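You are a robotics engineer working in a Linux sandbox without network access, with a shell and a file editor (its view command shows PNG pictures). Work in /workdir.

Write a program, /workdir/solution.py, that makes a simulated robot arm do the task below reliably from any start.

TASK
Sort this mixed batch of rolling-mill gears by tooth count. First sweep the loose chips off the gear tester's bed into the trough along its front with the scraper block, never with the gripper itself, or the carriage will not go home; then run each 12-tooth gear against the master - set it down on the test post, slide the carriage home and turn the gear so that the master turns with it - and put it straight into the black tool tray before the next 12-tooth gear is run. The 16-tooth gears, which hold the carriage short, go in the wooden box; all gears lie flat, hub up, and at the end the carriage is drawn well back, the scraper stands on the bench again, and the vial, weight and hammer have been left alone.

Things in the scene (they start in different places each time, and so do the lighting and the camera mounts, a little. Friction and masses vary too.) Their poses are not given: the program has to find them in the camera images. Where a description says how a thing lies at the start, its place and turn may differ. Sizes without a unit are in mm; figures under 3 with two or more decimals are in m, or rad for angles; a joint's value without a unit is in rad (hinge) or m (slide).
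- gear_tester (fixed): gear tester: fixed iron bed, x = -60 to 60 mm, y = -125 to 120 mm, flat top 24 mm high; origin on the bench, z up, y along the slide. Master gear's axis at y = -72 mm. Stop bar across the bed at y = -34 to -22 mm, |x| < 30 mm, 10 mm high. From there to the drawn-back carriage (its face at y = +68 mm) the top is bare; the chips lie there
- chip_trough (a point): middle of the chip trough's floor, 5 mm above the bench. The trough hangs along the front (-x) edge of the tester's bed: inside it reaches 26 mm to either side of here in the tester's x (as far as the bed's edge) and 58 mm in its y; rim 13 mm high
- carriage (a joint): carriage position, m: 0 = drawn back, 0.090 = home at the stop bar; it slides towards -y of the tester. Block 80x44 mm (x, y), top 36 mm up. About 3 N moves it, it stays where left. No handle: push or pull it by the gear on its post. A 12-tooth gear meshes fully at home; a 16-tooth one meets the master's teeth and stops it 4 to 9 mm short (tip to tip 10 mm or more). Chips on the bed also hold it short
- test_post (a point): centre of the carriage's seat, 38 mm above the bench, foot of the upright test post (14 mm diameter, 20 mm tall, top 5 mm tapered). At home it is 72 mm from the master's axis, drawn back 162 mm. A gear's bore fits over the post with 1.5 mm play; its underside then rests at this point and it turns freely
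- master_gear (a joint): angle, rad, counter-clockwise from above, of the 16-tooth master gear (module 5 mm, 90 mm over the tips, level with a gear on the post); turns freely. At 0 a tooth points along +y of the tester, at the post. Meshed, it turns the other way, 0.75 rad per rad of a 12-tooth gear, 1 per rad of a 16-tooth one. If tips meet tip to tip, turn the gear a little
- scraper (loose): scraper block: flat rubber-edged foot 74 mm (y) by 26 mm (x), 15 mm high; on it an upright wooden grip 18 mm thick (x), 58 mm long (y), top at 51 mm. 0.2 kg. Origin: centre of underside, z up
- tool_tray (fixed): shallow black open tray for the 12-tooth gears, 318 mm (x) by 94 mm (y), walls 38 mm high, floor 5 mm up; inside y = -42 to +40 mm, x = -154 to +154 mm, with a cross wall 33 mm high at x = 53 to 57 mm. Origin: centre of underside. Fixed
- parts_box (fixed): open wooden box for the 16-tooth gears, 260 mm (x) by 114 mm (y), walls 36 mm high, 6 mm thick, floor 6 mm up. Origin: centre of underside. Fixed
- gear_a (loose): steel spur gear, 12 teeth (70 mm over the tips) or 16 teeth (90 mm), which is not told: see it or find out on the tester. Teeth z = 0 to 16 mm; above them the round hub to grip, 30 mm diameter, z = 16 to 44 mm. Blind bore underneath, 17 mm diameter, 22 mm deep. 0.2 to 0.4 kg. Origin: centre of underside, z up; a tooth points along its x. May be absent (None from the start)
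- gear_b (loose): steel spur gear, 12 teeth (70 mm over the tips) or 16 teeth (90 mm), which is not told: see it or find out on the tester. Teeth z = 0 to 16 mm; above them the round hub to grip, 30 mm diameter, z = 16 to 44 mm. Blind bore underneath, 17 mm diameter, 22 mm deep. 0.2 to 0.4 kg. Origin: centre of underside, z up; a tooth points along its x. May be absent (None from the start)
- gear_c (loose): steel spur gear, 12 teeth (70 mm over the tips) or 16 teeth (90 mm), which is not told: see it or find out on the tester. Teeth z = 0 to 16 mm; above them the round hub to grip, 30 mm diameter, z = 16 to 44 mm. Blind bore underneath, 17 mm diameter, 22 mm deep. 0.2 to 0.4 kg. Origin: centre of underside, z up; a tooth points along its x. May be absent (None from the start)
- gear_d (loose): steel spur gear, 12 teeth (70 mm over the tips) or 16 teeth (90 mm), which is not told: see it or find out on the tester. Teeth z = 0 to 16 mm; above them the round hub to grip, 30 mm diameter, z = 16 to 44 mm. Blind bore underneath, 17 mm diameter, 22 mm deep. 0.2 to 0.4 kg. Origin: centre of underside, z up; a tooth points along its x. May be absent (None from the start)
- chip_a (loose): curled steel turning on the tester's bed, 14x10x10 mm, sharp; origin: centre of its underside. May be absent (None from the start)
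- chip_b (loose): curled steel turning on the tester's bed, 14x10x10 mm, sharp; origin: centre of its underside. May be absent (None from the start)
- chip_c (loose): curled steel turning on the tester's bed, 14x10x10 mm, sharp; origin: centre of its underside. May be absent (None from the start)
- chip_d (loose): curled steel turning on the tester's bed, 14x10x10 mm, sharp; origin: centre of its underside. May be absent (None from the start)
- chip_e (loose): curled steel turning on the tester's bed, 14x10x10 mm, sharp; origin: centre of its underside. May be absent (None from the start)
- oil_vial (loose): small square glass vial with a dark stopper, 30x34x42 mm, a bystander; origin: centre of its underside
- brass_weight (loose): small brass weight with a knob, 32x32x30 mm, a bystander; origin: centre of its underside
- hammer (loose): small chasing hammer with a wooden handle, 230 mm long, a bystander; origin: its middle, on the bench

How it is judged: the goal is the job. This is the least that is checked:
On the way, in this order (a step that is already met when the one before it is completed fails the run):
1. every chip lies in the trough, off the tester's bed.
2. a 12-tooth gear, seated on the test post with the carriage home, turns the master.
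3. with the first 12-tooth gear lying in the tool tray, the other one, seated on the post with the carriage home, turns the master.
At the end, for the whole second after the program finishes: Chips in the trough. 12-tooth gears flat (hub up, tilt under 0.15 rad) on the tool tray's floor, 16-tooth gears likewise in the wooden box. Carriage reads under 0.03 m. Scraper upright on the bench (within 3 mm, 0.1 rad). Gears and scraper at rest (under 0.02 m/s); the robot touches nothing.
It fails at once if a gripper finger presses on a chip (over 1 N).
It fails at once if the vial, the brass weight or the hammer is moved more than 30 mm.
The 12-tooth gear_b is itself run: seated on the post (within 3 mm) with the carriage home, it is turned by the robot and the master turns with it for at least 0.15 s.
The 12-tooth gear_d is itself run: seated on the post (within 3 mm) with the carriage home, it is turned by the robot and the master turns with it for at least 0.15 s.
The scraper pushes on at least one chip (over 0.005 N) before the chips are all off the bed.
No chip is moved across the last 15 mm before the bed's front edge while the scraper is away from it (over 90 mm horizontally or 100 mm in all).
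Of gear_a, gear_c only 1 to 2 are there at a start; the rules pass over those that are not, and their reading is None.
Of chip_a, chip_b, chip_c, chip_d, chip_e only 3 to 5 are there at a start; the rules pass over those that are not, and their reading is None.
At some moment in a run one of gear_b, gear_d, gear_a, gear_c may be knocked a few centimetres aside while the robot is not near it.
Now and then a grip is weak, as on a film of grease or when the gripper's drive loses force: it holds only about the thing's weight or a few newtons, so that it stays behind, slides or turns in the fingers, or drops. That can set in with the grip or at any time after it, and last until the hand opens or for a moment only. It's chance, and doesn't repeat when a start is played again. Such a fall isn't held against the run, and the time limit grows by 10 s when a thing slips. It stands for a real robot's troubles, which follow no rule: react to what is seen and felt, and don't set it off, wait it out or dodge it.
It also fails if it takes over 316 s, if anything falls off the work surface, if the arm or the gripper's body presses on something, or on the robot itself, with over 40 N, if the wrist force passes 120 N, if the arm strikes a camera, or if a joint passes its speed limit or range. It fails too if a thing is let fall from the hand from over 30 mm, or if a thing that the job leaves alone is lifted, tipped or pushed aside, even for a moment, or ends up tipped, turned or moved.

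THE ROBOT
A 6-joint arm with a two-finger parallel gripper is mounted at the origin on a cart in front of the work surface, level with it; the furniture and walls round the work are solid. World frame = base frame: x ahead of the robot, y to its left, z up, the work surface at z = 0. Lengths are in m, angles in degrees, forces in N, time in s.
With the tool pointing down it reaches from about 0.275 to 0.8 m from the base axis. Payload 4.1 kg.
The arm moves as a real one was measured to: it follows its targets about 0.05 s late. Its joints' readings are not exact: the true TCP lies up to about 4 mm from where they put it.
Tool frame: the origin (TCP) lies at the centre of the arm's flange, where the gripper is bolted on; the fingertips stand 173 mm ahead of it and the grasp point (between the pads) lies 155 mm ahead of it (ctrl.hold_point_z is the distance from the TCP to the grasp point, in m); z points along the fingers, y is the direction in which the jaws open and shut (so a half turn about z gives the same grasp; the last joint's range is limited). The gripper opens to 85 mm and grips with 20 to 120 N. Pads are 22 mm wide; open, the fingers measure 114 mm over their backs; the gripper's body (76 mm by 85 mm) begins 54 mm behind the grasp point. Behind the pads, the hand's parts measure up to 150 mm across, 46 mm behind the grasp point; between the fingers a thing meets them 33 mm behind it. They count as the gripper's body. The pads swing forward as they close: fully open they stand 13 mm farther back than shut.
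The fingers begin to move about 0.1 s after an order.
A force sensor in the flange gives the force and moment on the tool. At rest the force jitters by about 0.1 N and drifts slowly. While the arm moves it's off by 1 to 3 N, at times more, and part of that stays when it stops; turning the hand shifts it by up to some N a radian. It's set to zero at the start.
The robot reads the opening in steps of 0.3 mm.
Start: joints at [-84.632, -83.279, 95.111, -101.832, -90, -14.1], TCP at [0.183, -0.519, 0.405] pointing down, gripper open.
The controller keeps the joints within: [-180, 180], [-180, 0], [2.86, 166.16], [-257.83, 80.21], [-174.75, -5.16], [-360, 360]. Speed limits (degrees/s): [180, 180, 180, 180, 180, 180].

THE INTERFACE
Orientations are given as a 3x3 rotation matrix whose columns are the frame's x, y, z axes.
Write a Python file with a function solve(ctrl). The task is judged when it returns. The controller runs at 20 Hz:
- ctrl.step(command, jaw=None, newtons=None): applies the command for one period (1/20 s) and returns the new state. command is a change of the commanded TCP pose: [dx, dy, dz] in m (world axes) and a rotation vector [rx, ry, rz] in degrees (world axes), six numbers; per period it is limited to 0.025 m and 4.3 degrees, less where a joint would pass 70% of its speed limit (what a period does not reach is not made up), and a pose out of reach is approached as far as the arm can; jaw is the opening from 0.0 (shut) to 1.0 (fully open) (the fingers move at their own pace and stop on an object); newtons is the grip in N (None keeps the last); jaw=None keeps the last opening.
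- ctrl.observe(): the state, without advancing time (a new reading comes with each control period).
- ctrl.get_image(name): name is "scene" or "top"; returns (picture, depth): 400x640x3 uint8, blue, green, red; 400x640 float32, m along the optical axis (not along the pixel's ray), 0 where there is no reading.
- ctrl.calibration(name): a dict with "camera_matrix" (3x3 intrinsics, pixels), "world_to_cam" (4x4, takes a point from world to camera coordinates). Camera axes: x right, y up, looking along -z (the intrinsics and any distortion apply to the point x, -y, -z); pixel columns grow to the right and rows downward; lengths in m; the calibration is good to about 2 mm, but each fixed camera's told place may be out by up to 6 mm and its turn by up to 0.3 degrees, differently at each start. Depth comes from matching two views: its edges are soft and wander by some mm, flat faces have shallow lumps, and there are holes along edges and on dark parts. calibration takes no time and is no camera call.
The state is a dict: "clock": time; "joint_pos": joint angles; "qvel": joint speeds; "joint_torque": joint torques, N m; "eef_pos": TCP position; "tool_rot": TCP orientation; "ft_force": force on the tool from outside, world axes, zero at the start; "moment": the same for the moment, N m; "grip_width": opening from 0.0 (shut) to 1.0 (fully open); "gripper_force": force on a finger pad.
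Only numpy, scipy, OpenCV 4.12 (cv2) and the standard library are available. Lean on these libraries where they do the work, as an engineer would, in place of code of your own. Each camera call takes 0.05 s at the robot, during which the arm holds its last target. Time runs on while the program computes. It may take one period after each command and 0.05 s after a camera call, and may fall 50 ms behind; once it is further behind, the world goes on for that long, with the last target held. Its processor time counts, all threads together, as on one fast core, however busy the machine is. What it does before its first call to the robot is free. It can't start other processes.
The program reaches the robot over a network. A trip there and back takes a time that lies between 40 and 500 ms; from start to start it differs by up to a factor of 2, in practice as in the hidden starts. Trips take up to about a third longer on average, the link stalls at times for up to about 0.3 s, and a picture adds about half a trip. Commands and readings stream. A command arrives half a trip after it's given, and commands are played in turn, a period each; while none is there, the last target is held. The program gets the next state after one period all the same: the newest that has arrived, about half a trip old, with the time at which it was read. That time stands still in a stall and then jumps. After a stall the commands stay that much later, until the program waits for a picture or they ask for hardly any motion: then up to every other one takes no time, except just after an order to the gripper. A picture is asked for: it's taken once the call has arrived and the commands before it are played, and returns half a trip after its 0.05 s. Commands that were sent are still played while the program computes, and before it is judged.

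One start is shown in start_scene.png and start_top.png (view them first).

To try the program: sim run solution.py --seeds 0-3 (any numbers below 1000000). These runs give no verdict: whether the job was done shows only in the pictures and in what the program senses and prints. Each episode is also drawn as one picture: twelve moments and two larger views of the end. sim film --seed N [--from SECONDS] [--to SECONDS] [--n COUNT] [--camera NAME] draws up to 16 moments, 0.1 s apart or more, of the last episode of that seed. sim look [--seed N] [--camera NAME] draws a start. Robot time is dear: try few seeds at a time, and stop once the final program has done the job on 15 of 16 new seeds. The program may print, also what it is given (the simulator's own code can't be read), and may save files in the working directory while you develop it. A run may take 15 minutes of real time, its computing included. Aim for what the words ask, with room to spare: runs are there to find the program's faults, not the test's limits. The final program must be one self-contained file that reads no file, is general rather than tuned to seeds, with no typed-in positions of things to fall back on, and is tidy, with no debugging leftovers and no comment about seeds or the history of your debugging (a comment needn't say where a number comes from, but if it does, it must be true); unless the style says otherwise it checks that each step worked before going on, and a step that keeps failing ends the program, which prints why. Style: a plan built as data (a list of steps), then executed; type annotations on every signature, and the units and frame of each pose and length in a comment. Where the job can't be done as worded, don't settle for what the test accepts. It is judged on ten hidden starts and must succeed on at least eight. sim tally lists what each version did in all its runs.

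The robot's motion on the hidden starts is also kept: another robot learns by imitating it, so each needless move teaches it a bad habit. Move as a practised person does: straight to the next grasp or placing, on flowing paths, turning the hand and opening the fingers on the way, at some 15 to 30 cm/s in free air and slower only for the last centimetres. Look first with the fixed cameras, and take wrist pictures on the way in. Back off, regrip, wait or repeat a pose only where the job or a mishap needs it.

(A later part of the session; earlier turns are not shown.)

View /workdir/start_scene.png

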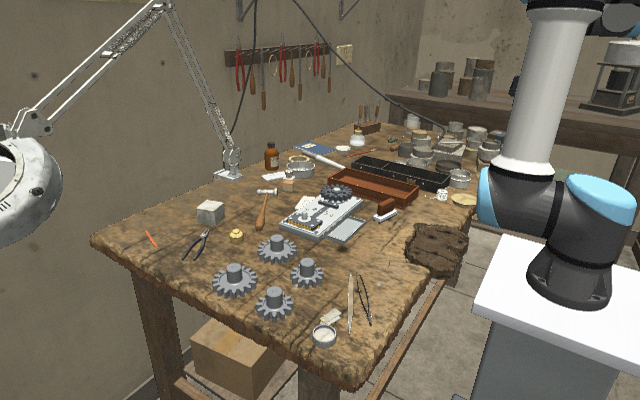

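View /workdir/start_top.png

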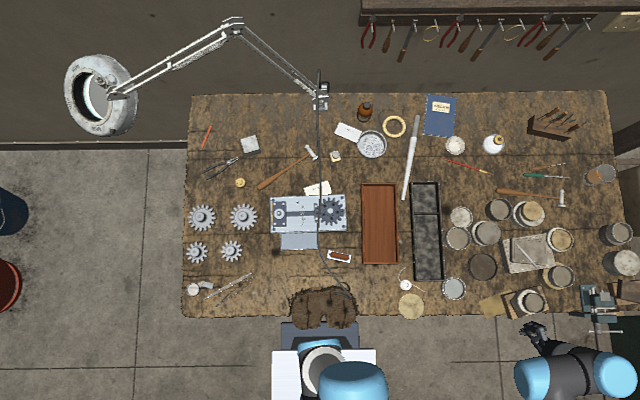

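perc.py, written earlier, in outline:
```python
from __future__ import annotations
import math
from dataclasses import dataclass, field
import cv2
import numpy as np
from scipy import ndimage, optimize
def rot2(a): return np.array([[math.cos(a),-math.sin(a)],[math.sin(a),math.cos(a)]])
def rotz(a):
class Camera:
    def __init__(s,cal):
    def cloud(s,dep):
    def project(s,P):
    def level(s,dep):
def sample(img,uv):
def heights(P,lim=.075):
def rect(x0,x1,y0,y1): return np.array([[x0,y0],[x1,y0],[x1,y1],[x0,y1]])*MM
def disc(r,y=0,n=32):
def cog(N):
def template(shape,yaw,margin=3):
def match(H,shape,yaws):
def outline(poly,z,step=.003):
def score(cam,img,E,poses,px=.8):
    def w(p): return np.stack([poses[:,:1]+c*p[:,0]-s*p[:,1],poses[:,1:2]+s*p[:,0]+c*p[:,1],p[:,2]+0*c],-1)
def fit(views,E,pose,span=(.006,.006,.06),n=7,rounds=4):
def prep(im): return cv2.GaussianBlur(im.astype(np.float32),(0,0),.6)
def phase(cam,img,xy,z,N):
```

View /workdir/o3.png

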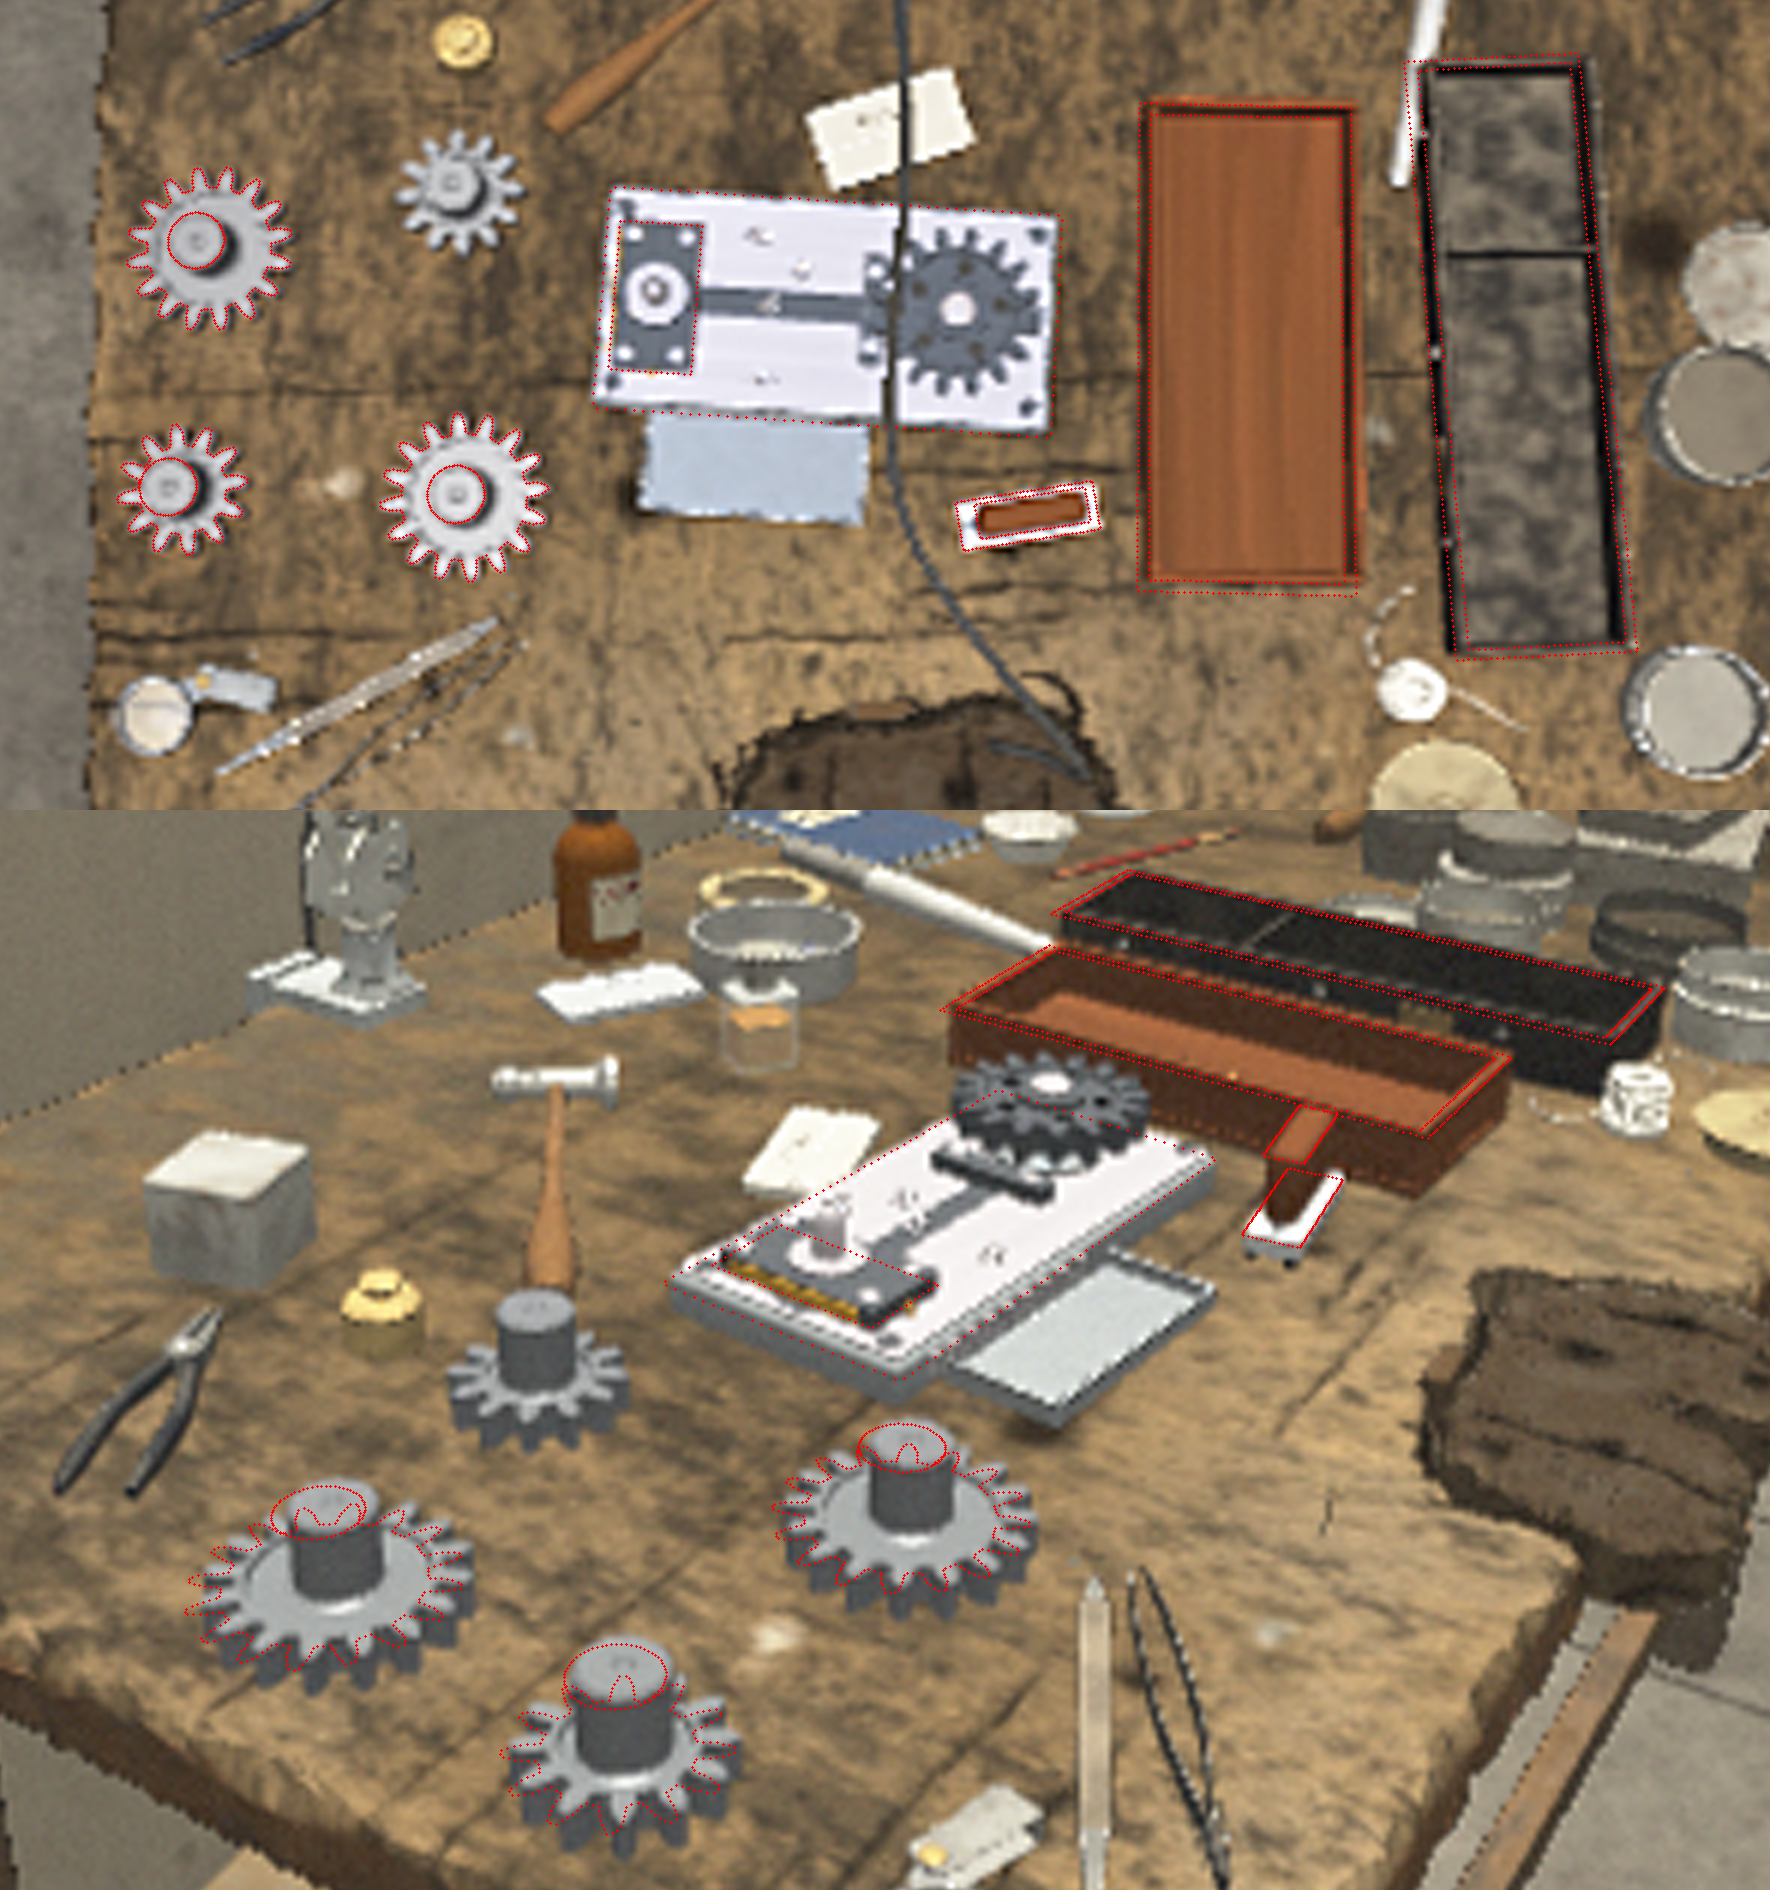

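```bash
cd /workdir; cat > exp1.py <<'E'
import sys; sys.path.insert(0,'/workdir')
import pickle,time
E
sed -n '/^import math/,/^if __name__/p' perc.py | head -n -1 >> exp1.py
cat >> exp1.py <<'E'
def toolR(phi): return np.array([[-math.sin(phi),math.cos(phi),0],[math.cos(phi),math.sin(phi),0],[0,0,-1]])
class Arm:
    def __init__(s,c):
        s.c=c; s.st=c.observe(); s.R=s.st['tool_rot'].copy(); s.tcp=s.st['eef_pos'].copy(); s.log=[]
        s.q=np.r_[s.tcp-[0,0,c.hold_point_z],math.atan2(s.R[1,1],s.R[0,1])]
    def step(s,q,jaw=None,n=None):
        R=toolR(q[3]); t=q[:3]+[0,0,s.c.hold_point_z]
        s.st=s.c.step(np.r_[t-s.tcp,np.degrees(cv2.Rodrigues(R@s.R.T)[0].ravel())],jaw,n); s.R=R;s.tcp=t;s.q=np.array(q)
        s.log.append((s.q,s.st))
    def go(s,q,v=.25,jaw=None):
        q=np.array(q,float);q0=s.q;d=max(np.linalg.norm(q[:3]-q0[:3]),abs(q[3]-q0[3])*.2);n=max(6,int(1.6*d/v*20)+1)
        for i in range(1,n+1):
            u=i/n; s.step(q0+(q-q0)*u*u*(3-2*u),jaw)
    def wait(s,n,jaw=None,N=None):
        for i in range(n): s.step(s.q,jaw,N)
def solve(ctrl):
    a=Arm(ctrl); out={'cal':{n:ctrl.calibration(n) for n in('top','scene')},'shots':{}}
    def shot(k):
        a.wait(3); out['shots'][k]={n:ctrl.get_image(n) for n in('top','scene')}; out['shots'][k]['st']=ctrl.observe(); out['shots'][k]['q']=a.q
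    shot('start')
    im,dep=out['shots']['start']['top']; cam=Camera(out['cal']['top']);cam.level(dep);I=prep(im);H=heights(cam.cloud(dep))
    t=time.process_time()
    _,T,_=match(H[60:160,140:300].copy(),TESTER,np.radians(np.arange(-10,11,5)));T[:2]+=np.array([60,140])*CELL
    T,_=fit([(cam,I)],E_T,T)
    _,S,_=match(H,SCR,np.radians(np.arange(0,180,15)));S,_=fit([(cam,I)],E_S,S,(.005,.005,.12))
    _,_,e=match(H,GEAR,[0]);G=[]
    for k in range(4):
        v,_,l,_=cv2.minMaxLoc(e); xy=LO+np.array(l[::-1])*CELL; cv2.circle(e,l,20,9,-1)
        ph={N:max((phase(cam,I,xy+[dx,dy],.016,N) for dx in(-.003,0,.003) for dy in(-.003,0,.003)),key=lambda x:x[1]) for N in(12,16)}
        if ph[12][1]>max(8,ph[16][1]): G.append(fit([(cam,I)],E_G[12],np.r_[xy,ph[12][0]])[0])
    out.update(T=T,S=S,G=G)
    near=lambda p:a.q[3]+(p-a.q[3]+np.pi/2)%np.pi-np.pi/2
    ph=near(S[2]); a.go([*S[:2],.10,ph],jaw=.7); shot('scr_hover')
    ph=near(np.radians(34)); g=G[0]
    a.go([*g[:2],.10,ph]); shot('gear_hover')
    a.go([*g[:2],.040,ph],.1); a.wait(16,0,40); shot('gear_grip')
    a.go([*g[:2],.115,ph],.2); post=T[:2]+rot2(T[2])@[0,.09]
    a.go([*post,.11,ph]); shot('post_hover')
    f0=a.st['ft_force']
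    for i in range(60):
        a.step(a.q-[0,0,.0005,0])
        if (a.st['ft_force']-f0)[2]>12: break
    a.wait(10); shot('post_down')
    out['log']=a.log
    pickle.dump(out,open('data/e%d.pkl'%int(abs(out['cal']['top']['world_to_cam'][0,3])*1e6),'wb'))
E
sim run exp1.py --seeds 0-1; ls data pics
```

```text
seed 0: ran (17.6 s, 0.53 s of it while the program computed)
  peaks (forces smoothed over 0.04 s; joint_speed as a share of its limit): {'wrist_N': 4.46, 'joint_speed': 0.17}
seed 1: ran (19.3 s, 0.4 s of it while the program computed)
  peaks (forces smoothed over 0.04 s; joint_speed as a share of its limit): {'wrist_N': 6.66, 'joint_speed': 0.23}
seed 0 drawn, picture: /workdir/pics/film_18_0.png
seed 1 drawn, picture: /workdir/pics/film_18_1.png
2 run
data:
e44430.pkl
e48900.pkl
s0.pkl
s1.pkl
s10.pkl
s11.pkl
s12.pkl
s13.pkl
s14.pkl
s15.pkl
s2.pkl
s3.pkl
s4.pkl
s5.pkl
s6.pkl
s7.pkl
s8.pkl
s9.pkl

pics:
film_18_0.png
film_18_1.png
look_1.png
```

```bash
cd /workdir; cat > v5.py <<'E'
from perc import *
import pickle
np.set_printoptions(precision=1,suppress=True,linewidth=200)
d=pickle.load(open('data/e48900.pkl','rb'))
rows=[]
for n in('scene','top'):
  cam=Camera(d['cal'][n]);cam.level(d['shots']['start'][n][1]);r1=[];r2=[]
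  for k in('scr_hover','gear_hover','gear_grip','post_hover'):
    s=d['shots'][k];im,dep=s[n];c=s['q'][:3]+[0,0,.08];u,v=cam.project(c).astype(int)
    sl=np.s_[v-65:v+65,u-60:u+60]; dd=dep-((c-cam.t)@cam.R)[2]
    col=cv2.applyColorMap(np.clip((dd+(.1 if n=='scene' else .3))/(.2 if n=='scene' else .5)*255,0,255).astype(np.uint8),cv2.COLORMAP_TURBO);col[dep==0]=0
    r1.append(cv2.resize(im[sl],None,fx=4,fy=4,interpolation=cv2.INTER_CUBIC));r2.append(cv2.resize(col[sl],None,fx=4,fy=4,interpolation=cv2.INTER_NEAREST))
  rows+=[np.hstack(r1)]+([np.hstack(r2)] if n=='scene' else [])
cv2.imwrite('a.png',np.vstack(rows))
for f in('e48900','e44430'):
 d=pickle.load(open(f'data/{f}.pkl','rb'))
 for q,s in d['log'][::4]: print(f"{s['clock']:.2f}",q[:3]*1e3,(s['eef_pos']-[0,0,.1547]-q[:3])*1e3,s['ft_force'],s['moment']*100,f"{s['grip_width']*85:.1f} {s['gripper_force']:.1f}")
E
python3 v5.py
```

View /workdir/a.png

```text
0.00 [ 183.3 -518.5  250. ] [0. 0. 0.] [0. 0. 0.] [-0.  -0.1  0.1] 85.0 0.0
1.12 [ 183.9 -517.5  249.7] [-0.6 -1.1  0.3] [-0.1 -0.  -0. ] [-0.2 -0.3  0.4] 85.0 0.0
1.32 [ 188.3 -509.3  247.1] [-3.5 -6.5  2. ] [-0.6 -0.5  0.1] [-3.7  2.9 -0. ] 73.0 0.0
1.52 [ 196.5 -494.   242.3] [ -6.2 -11.6   3.6] [-0.7 -0.3  0.4] [-4.9  1.4 -1.9] 59.6 0.0
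1.73 [ 208.1 -472.4  235.6] [ -8.5 -15.9   5. ] [-0.1 -0.  -0.3] [-2.5  2.2 -0.1] 59.6 0.0
1.93 [ 222.6 -445.4  227.1] [-10.5 -19.6   6.1] [ 0.6 -0.2 -0.1] [-3.3  0.1  1.3] 59.6 0.0
2.12 [ 239.4 -414.1  217.3] [-12.1 -22.6   7. ] [-0.8 -0.3 -0. ] [-2.2  2.5  0.4] 59.6 0.0
2.33 [ 258.1 -379.3  206.5] [-13.3 -24.9   7.8] [-0.   0.   0.3] [-2.6  0.1 -1.4] 59.6 0.0
2.52 [ 278.1 -342.1  194.8] [-14.2 -26.5   8.3] [-0.9 -0.7  0.1] [-2.7 -0.6 -1.4] 59.6 0.0
2.73 [ 299.  -303.3  182.7] [-14.8 -27.5   8.6] [ 0.4  0.  -1.1] [-1.9 -0.5 -1.1] 59.6 0.0
2.92 [ 320.2 -263.9  170.4] [-14.9 -27.9   8.7] [ 1.  -0.6 -0.3] [-2.6  0.5  0.1] 59.6 0.0
3.12 [ 341.1 -224.9  158.2] [-14.7 -27.5   8.6] [ 0.2 -0.4 -0.4] [-1.8 -0.7  0.8] 59.6 0.0
3.33 [ 361.4 -187.2  146.4] [-14.2 -26.5   8.3] [ 0.9 -1.3 -0.3] [-1.  -1.2  0.6] 59.6 0.0
3.52 [ 380.5 -151.7  135.3] [-13.3 -24.8   7.8] [ 0.8 -0.3 -0.7] [ 0.2 -1.8 -0.2] 59.6 0.0
3.73 [ 397.8 -119.4  125.2] [-12.  -22.5   7. ] [-0.4 -0.6 -0.1] [ 0.1 -2.3 -0.7] 59.6 0.0
3.92 [412.9 -91.3 116.4] [-10.4 -19.4   6.1] [-0.1 -0.1 -0.4] [ 1.6 -1.4 -1.2] 59.6 0.0
4.12 [425.3 -68.3 109.2] [ -8.5 -15.7   4.9] [ 0.6 -1.3 -0.3] [-0.2 -2.5  0.1] 59.6 0.0
4.33 [434.5 -51.3 103.9] [ -6.1 -11.4   3.6] [-0.1 -0.3 -0.3] [ 1.2 -1.7 -0.7] 59.6 0.0
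4.53 [439.8 -41.2 100.7] [-3.4 -6.3  2. ] [ 0.7  0.  -0.1] [ 0.6 -3.3  0.5] 59.6 0.0
4.72 [441.1 -38.9 100. ] [-0.5 -0.9  0.3] [ 0.7 -0.2 -0.1] [ 2.8 -2.3 -0.4] 59.6 0.0
5.33 [442.1 -36.9 100. ] [-1. -2. -0.] [ 0.3 -0.6 -0. ] [-1.2 -1.3  0.3] 59.6 0.0
5.53 [449.4 -22.4 100. ] [ -5.8 -11.6   0. ] [ 0.4 -1.2 -0.1] [-6.7  0.2 -0.5] 59.6 0.0
5.73 [462.5   3.5 100. ] [ -9.7 -19.4   0. ] [ 0.7 -1.2  0.9] [-3.9  2.  -0.2] 59.6 0.0
5.93 [479.7  37.8 100. ] [-12.5 -25.    0. ] [ 0.6 -0.3  0.4] [-2.6  1.1 -0.5] 59.6 0.0
6.13 [499.6  77.2 100. ] [-14.2 -28.3   0. ] [-1.3 -0.8 -0.1] [-3.   2.8 -1.1] 59.6 0.0
6.33 [520.4 118.6 100. ] [-14.7 -29.4   0. ] [-1.8 -0.9  0.5] [-0.9  3.6  1.1] 59.6 0.0
6.53 [540.6 158.8 100. ] [-14.2 -28.2   0. ] [-2.6 -1.  -0. ] [-1.   5.7  1.1] 59.6 0.0
6.73 [558.7 194.7 100. ] [-12.5 -24.8   0. ] [-2.3 -0.6  0.1] [ 0.5  5.4 -0.3] 59.6 0.0
6.93 [572.9 223.  100. ] [ -9.6 -19.1  -0. ] [-2.5  0.2  0.4] [3.  7.2 0.3] 59.6 0.0
7.13 [581.8 240.7 100. ] [ -5.7 -11.3  -0. ] [-3.1  0.4  0.5] [4.7 6.8 0.3] 59.6 0.0
7.33 [584. 245. 100.] [-0.9 -1.7 -0. ] [-2.8 -0.1 -0.4] [5.  7.  0.4] 59.6 0.0
7.93 [584.  245.   98.3] [0.  0.  1.7] [-2.7 -0.2 -0.4] [-1.2  9.5  2.1] 59.6 0.0
8.13 [584. 245.  87.] [0. 0. 9.] [-2.9  0.   0.4] [2.5 9.6 0.5] 59.6 0.0
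8.33 [584. 245.  70.] [ 0.   0.  12.5] [-2.7 -0.7  1. ] [2.  8.1 0.2] 59.6 0.0
8.53 [584. 245.  53.] [ 0.   0.  11.8] [-2.8  0.8 -0. ] [3.1 8.7 0.9] 59.6 0.0
8.73 [584.  245.   41.7] [-0.  -0.   7.1] [-2.2  0.4  0.4] [2.3 9.  1. ] 59.6 0.0
8.93 [584. 245.  40.] [-0.  -0.   0.2] [-3.4  0.2 -0.1] [1.4 8.9 1. ] 59.6 0.0
9.13 [584. 245.  40.] [ 0.  0. -0.] [-3.   0.1  0.3] [0.9 9.3 0.5] 46.4 0.0
9.33 [584. 245.  40.] [0.1 0.  0.2] [-2.8  0.3  2.1] [5.6 0.2 1.9] 28.5 40.7
9.53 [584. 245.  40.] [0.1 0.  0.2] [-2.6  0.2  1.9] [ 5.2 -0.5  1.1] 28.5 40.7
9.73 [584. 245.  40.] [0.1 0.  0.2] [-2.8  0.4  2. ] [ 6.3 -0.   1.4] 28.5 40.7
10.34 [584.  245.   50.1] [ 0.  -0.  -9.8] [-3.1  0.  -3.6] [0.4 9.5 0.4] 28.5 40.2
10.54 [584.  245.   81.8] [ -0.1  -0.  -24.2] [-2.2 -0.1 -4.1] [-0.   8.5  1.6] 28.5 40.2
10.74 [584.  245.  110.2] [ -0.  -0. -19.] [-2.4 -0.3 -3.1] [1.6 6.9 0.7] 28.5 40.2
10.94 [582.1 240.  114.8] [ 1.9  5.  -0.8] [-2.5  0.  -2.7] [2.2 6.8 0.6] 28.5 40.2
11.14 [570.1 208.4 113.4] [ 9.3 24.7  0.8] [-3.2  1.6 -2.9] [18.9  2.4  1.1] 28.5 40.2
11.34 [554.  166.  111.6] [11.4 30.2  1. ] [-2.9  1.2 -3.5] [6.9 7.6 0.3] 28.5 40.2
11.54 [542.  134.3 110.2] [ 7.7 20.3  0.6] [-2.7 -0.5 -4.1] [-6.2  9.6  1.5] 28.5 40.2
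11.74 [540.1 129.4 110. ] [ 0.4  1.  -0.2] [-2.9 -1.4 -3.4] [-19.8  16.5   2.1] 28.5 40.2
12.34 [540.1 129.4 108.5] [-0.1  0.   1.1] [-2.3  0.6 -3.1] [3.2 7.2 1.2] 28.5 40.2
12.54 [540.1 129.4 106.5] [-0.1  0.   1.1] [-2.5  0.5 -3.1] [0.7 6.6 1.5] 28.5 40.2
12.74 [540.1 129.4 104.5] [-0.1  0.   1.1] [-2.6  0.4 -2.7] [0.3 6.8 1.8] 28.5 40.2
12.94 [540.1 129.4 102.5] [-0.1  0.   1.1] [-2.6  0.2 -2.8] [1.6 6.9 0.9] 28.5 40.2
13.14 [540.1 129.4 100.5] [-0.1  0.   1.1] [-2.5  0.1 -2.6] [0.6 7.3 1.8] 28.5 40.2
13.34 [540.1 129.4  98.5] [-0.1  0.   1.1] [-3.   0.2 -2.7] [1.5 9.2 0.9] 28.5 40.2
13.54 [540.1 129.4  96.5] [-0.1 -0.   1.1] [-3.2  0.5 -2.8] [1.6 8.8 1.7] 28.5 40.2
13.74 [540.1 129.4  94.5] [-0.1  0.   1.1] [-2.8  0.1 -2.8] [1.  7.1 0.5] 28.5 40.2
13.94 [540.1 129.4  92.5] [-0.  -0.1  1.3] [-4.5 -2.5  0.9] [-83.4  47.3   2.8] 28.5 40.6
14.14 [540.1 129.4  90.5] [-0.1 -0.2  1.2] [-4.2 -2.5 -2.5] [-88.9  45.9   2.9] 28.5 40.3
14.34 [540.1 129.4  88.5] [-0.1 -0.2  1.1] [-4.4 -2.9 -2.1] [-88.5  46.1   2.2] 28.5 40.3
14.54 [540.1 129.4  86.5] [-0.1 -0.2  1.1] [-4.2 -3.  -2.1] [-89.1  45.2   2.1] 28.5 40.3
14.74 [540.1 129.4  84.5] [-0.1 -0.2  1.1] [-4.2 -3.  -2.5] [-87.2  46.6   1. ] 28.5 40.3
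14.94 [540.1 129.4  82.5] [-0.1 -0.2  1.1] [-4.2 -3.2 -2.3] [-87.2  44.    2.7] 28.5 40.3
15.14 [540.1 129.4  80.5] [-0.1 -0.2  1.1] [-4.6 -2.7 -2.2] [-87.2  46.8   3.2] 28.5 40.3
15.34 [540.1 129.4  80. ] [-0.1 -0.2 -0.3] [-4.2 -2.9 -2.5] [-84.4  39.4   2.5] 28.5 40.3
15.54 [540.1 129.4  80. ] [-0.1 -0.2 -0.3] [-4.2 -3.  -2.5] [-85.6  44.5   2.8] 28.5 40.3
15.74 [540.1 129.4  80. ] [-0.1 -0.2 -0.3] [-4.1 -3.  -2.6] [-86.9  44.8   2. ] 28.5 40.3
0.00 [ 183.3 -518.5  250. ] [0. 0. 0.] [0. 0. 0.] [1.  0.6 0.4] 85.0 0.0
1.03 [ 183.9 -517.4  249.7] [-0.6 -1.1  0.4] [-0. -0.  0.] [ 0.3 -0.5  0.3] 85.0 0.0
1.23 [ 188.6 -509.1  247. ] [-3.9 -6.9  2.2] [-0.5 -0.2  0.2] [-4.2  1.2 -0.7] 74.1 0.0
1.43 [ 197.3 -493.5  241.9] [ -6.9 -12.4   4. ] [ 0.6  0.1 -0.5] [-3.8  2.3  0.1] 59.6 0.0
1.63 [ 209.7 -471.4  234.8] [ -9.5 -17.1   5.5] [-0.9 -0.  -0.2] [-3.   1.9 -0.8] 59.6 0.0
1.83 [ 225. -444.  226.] [-11.7 -21.    6.8] [-0.7 -0.6  1.1] [-3.4  2.6 -0.9] 59.6 0.0
2.03 [ 242.8 -412.2  215.7] [-13.5 -24.1   7.8] [-0.7 -0.3  0.1] [-2.   1.2 -0.8] 59.6 0.0
2.23 [ 262.4 -377.1  204.4] [-14.8 -26.6   8.6] [ 0.4 -0.6 -0.3] [-1.8  0.1 -2.5] 59.6 0.0
2.43 [ 283.4 -339.6  192.3] [-15.8 -28.3   9.1] [-1.8 -1.8  0.1] [-1.3  1.6 -1. ] 59.6 0.0
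2.63 [ 305.2 -300.7  179.8] [-16.3 -29.2   9.4] [-1.4 -0.9  0.6] [-0.9  1.  -1.9] 59.6 0.0
2.83 [ 327.1 -261.5  167.1] [-16.4 -29.4   9.5] [-1.7 -1.2  0.4] [-0.8  1.4 -2.2] 59.6 0.0
3.03 [ 348.7 -222.8  154.6] [-16.1 -28.8   9.3] [-1.6 -1.5 -0.1] [ 0.1  1.1 -1.7] 59.6 0.0
3.23 [ 369.4 -185.8  142.7] [-15.4 -27.5   8.8] [-1.9 -1.1 -0.9] [ 1.5  0.8 -2.2] 59.6 0.0
3.43 [ 388.7 -151.4  131.6] [-14.2 -25.5   8.2] [-2.3 -1.6  0.6] [-0.2  0.5 -2.4] 59.6 0.0
3.63 [ 405.9 -120.7  121.7] [-12.7 -22.7   7.3] [-2.6 -1.5 -0.8] [ 0.8  0.4 -2.6] 59.6 0.0
3.83 [420.5 -94.5 113.2] [-10.7 -19.1   6.2] [-3.3 -1.4 -0.3] [ 0.3  0.4 -4.4] 59.6 0.0
4.03 [432.  -74.  106.6] [ -8.3 -14.8   4.8] [-3.5 -0.8 -0.4] [ 1.9  0.6 -4.2] 59.6 0.0
4.23 [439.8 -60.  102.1] [-5.5 -9.8  3.1] [-3.2 -1.9 -0.3] [ 3.   0.2 -3.7] 59.6 0.0
4.43 [443.3 -53.7 100.1] [-2.3 -4.   1.3] [-3.6 -1.7  0.1] [ 3.9  0.3 -3. ] 59.6 0.0
4.63 [443.5 -53.4 100. ] [-0.  0. -0.] [-3.4 -1.4  0. ] [ 0.5  0.5 -4.6] 59.6 0.0
5.27 [443.5 -47.  100. ] [ 0.  -5.9 -0. ] [-3.7 -1.8 -0. ] [-7.2  0.2 -5.2] 59.6 0.0
5.47 [443.5 -29.  100. ] [  0.  -14.5  -0. ] [-3.6 -2.1  0.1] [-4.7  1.1 -3.4] 59.6 0.0
5.67 [443.5  -1.4 100. ] [  0.  -21.5  -0. ] [-3.  -2.4 -0.2] [-5.5  1.  -3.6] 59.6 0.0
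5.87 [443.5  33.8 100. ] [  0. -27.  -0.] [-2.4 -1.8  0. ] [-3.4  0.8 -3.9] 59.6 0.0
6.07 [443.5  74.7 100. ] [  0.  -31.1   0. ] [-1.7 -2.3  0.9] [-2.6  1.7 -2. ] 59.6 0.0
6.27 [443.5 119.3 100. ] [  0.  -33.6  -0. ] [-1.9 -1.3  0.6] [-0.9  0.6 -1.9] 59.6 0.0
6.47 [443.5 165.6 100. ] [  0.  -34.7   0. ] [-1.  -1.2 -0.6] [-0.5 -0.8 -0.7] 59.6 0.0
6.67 [443.5 211.6 100. ] [  0.  -34.4   0. ] [-1.1 -1.4  0.7] [-0.6 -0.4  0.1] 59.6 0.0
6.87 [443.5 255.5 100. ] [  0.  -32.5   0. ] [ 0.7  0.2 -0.1] [ 2.1 -0.6  0.3] 59.6 0.0
7.07 [443.5 295.1 100. ] [  0.  -29.2   0. ] [ 0.6 -0.5  0.1] [2.1 0.5 0.1] 59.6 0.0
7.27 [443.5 328.6 100. ] [  0.  -24.4   0. ] [ 0.8 -0.4 -0.2] [ 4.  -0.4  0.7] 59.6 0.0
7.47 [443.5 354.  100. ] [ -0.  -18.2  -0. ] [1.5 0.4 0.8] [ 5.7 -1.2  1.8] 59.6 0.0
7.67 [443.5 369.3 100. ] [ -0.  -10.4  -0. ] [ 1.2  0.2 -0. ] [ 5.7 -1.   2.2] 59.6 0.0
7.87 [443.5 373.  100. ] [-0.  -1.7 -0. ] [ 1.2  1.4 -0. ] [ 8.  -0.8  2.7] 59.6 0.0
8.50 [443.5 373.   98.3] [-0.   0.   1.7] [1.9 0.8 0.2] [-0.1 -2.6  2.4] 59.6 0.0
8.70 [443.5 373.   87. ] [0.  0.  9.4] [1.3 1.2 0.6] [ 0.5 -1.9  3. ] 59.6 0.0
8.90 [443.5 373.   70. ] [ 0.   0.  13.1] [1.  1.1 0.3] [ 0.4 -1.1  1.9] 59.6 0.0
9.10 [443.5 373.   53. ] [ 0.   0.  12.6] [1.3 1.  0.4] [ 1.1 -2.4  3.7] 59.6 0.0
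9.30 [443.5 373.   41.7] [-0.  -0.   7.7] [1.6 2.  0.3] [ 0.1 -0.6  2.4] 59.6 0.0
9.50 [443.5 373.   40. ] [-0.  -0.   0.4] [ 1.5  1.4 -0.2] [ 0.3 -1.6  3.3] 59.6 0.0
9.70 [443.5 373.   40. ] [ 0. -0. -0.] [1.5 1.5 0.6] [ 0.  -1.8  3.1] 47.5 0.0
9.90 [443.5 373.   40. ] [0.1 0.  0.2] [1.5 1.5 2.8] [ 5.9 -7.9  3.4] 28.5 40.0
10.10 [443.5 373.   40. ] [0.1 0.  0.2] [1.4 1.7 2.6] [ 6.6 -8.4  3.7] 28.5 40.0
10.30 [443.5 373.   40. ] [0.1 0.  0.2] [1.4 1.6 2.8] [ 6.3 -8.9  3.9] 28.5 40.0
10.93 [443.5 373.   50.1] [ 0.   0.  -9.8] [ 1.5  1.4 -2.3] [ 2.7 -5.   3.3] 28.5 39.6
11.13 [443.5 373.   81.8] [ -0.1  -0.1 -25.3] [ 1.3  1.6 -3.9] [ 3.3 -1.   1.7] 28.5 39.6
11.33 [443.5 373.  110.2] [ -0.   -0.  -20.2] [ 1.4  2.5 -2.3] [ 3.8 -0.6  2.3] 28.5 39.6
11.53 [444.7 370.9 115. ] [-1.1  2.2 -1.3] [ 1.6  1.  -1.3] [ 4.8 -2.7  3.4] 28.5 39.6
11.73 [453.  355.3 114.6] [-7.  13.   0.1] [ 1.   2.2 -2.8] [14.2  5.4  2.9] 28.5 39.6
11.93 [467.8 327.7 114.1] [-11.7  21.6   0.2] [ 1.3  2.1 -1.8] [10.3  4.9  4. ] 28.5 39.6
12.13 [486.9 292.  113.4] [-14.7  27.3   0.3] [ 1.1  2.4 -2.9] [7.7 1.6 3.6] 28.5 39.6
12.33 [508.4 252.1 112.6] [-16.2  30.2   0.4] [ 1.9  1.3 -2.6] [ 4.9 -0.4  3.5] 28.5 39.6
12.53 [530.  211.6 111.8] [-16.2  30.2   0.4] [ 1.   1.6 -1.9] [ 2.8 -2.3  2.1] 28.5 39.6
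12.73 [549.9 174.5 111.1] [-14.7  27.3   0.3] [ 1.1  1.1 -1.5] [-1.5 -2.7  2.9] 28.5 39.6
12.93 [566.  144.6 110.5] [-11.6  21.6   0.2] [ 2.2  1.9 -1.8] [-3.  -4.3  2.7] 28.5 39.6
13.13 [576.2 125.7 110.1] [-7. 13.  0.] [ 1.7  1.8 -1.6] [-6.5 -5.7  2.2] 28.5 39.6
13.33 [578.7 121.  110. ] [-1.2  2.1 -0.2] [ 2.   1.3 -2.5] [-9.2 -6.9  4.2] 28.5 39.6
13.97 [578.7 121.  109. ] [-0.   0.   0.8] [ 1.2  1.8 -2.5] [ 1.4 -1.6  2. ] 28.5 39.6
14.17 [578.7 121.  107. ] [-0.   0.   1.3] [ 1.6  1.7 -1.8] [ 1.6 -2.3  3.2] 28.5 39.6
14.37 [578.7 121.  105. ] [-0.1  0.   1.3] [ 1.1  1.6 -2.1] [ 1.8 -1.1  3.9] 28.5 39.6
14.57 [578.7 121.  103. ] [-0.   0.   1.3] [ 1.1  1.6 -2.2] [ 1.5 -1.1  3.2] 28.5 39.6
14.77 [578.7 121.  101. ] [-0.1  0.   1.3] [ 1.6  1.6 -2.1] [ 1.4 -0.1  1.8] 28.5 39.6
14.97 [578.7 121.   99. ] [-0.1  0.   1.3] [ 1.2  1.5 -1.9] [ 2.3 -1.8  3.5] 28.5 39.6
15.17 [578.7 121.   97. ] [-0.1  0.   1.3] [ 1.2  1.2 -1.9] [-0.5 -3.2  3.6] 28.5 39.6
15.37 [578.7 121.   95. ] [-0.1  0.   1.3] [ 1.6  1.1 -1.9] [ 0.4 -1.9  3.5] 28.5 39.6
15.57 [578.7 121.   93. ] [-0.  -0.   1.3] [ 2.1  1.2 -1.4] [ -4.5 -25.2   2.8] 28.5 39.7
15.77 [578.7 121.   91. ] [ 0.1 -0.1  1.6] [ 5.1  0.7 -1.8] [ -29.7 -111.3    5.1] 28.5 39.7
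15.97 [578.7 121.   89. ] [ 0.2 -0.2  1.7] [ 5.7  0.1 -1.1] [ -39.7 -138.     4.8] 28.5 39.8
16.17 [578.7 121.   87. ] [ 0.2 -0.2  1.7] [ 6.3  0.  -0.9] [ -42.5 -148.     3.5] 28.5 39.8
16.37 [578.7 121.   85. ] [ 0.3 -0.2  1.7] [ 6.4 -0.3 -1. ] [ -42.6 -154.4    3.2] 28.5 39.8
16.57 [578.7 121.   83. ] [ 0.3 -0.2  1.7] [ 6.5 -0.2 -1.1] [ -46.9 -159.5    3.4] 28.5 39.8
16.77 [578.7 121.   81. ] [ 0.3 -0.2  1.8] [ 6.9 -0.4 -0.8] [ -47.6 -164.5    4.2] 28.5 39.8
16.97 [578.7 121.   80. ] [ 0.3 -0.2  0.8] [ 7.1 -0.5 -0.6] [ -48.2 -170.5    4.5] 28.5 39.8
17.17 [578.7 121.   80. ] [ 0.3 -0.2  0.3] [ 7.2 -0.7 -1.3] [ -50.6 -174.7    4.6] 28.5 39.8
17.37 [578.7 121.   80. ] [ 0.3 -0.2  0.3] [ 7.5 -0.6 -1.4] [ -49.4 -175.     4.3] 28.5 39.8
```

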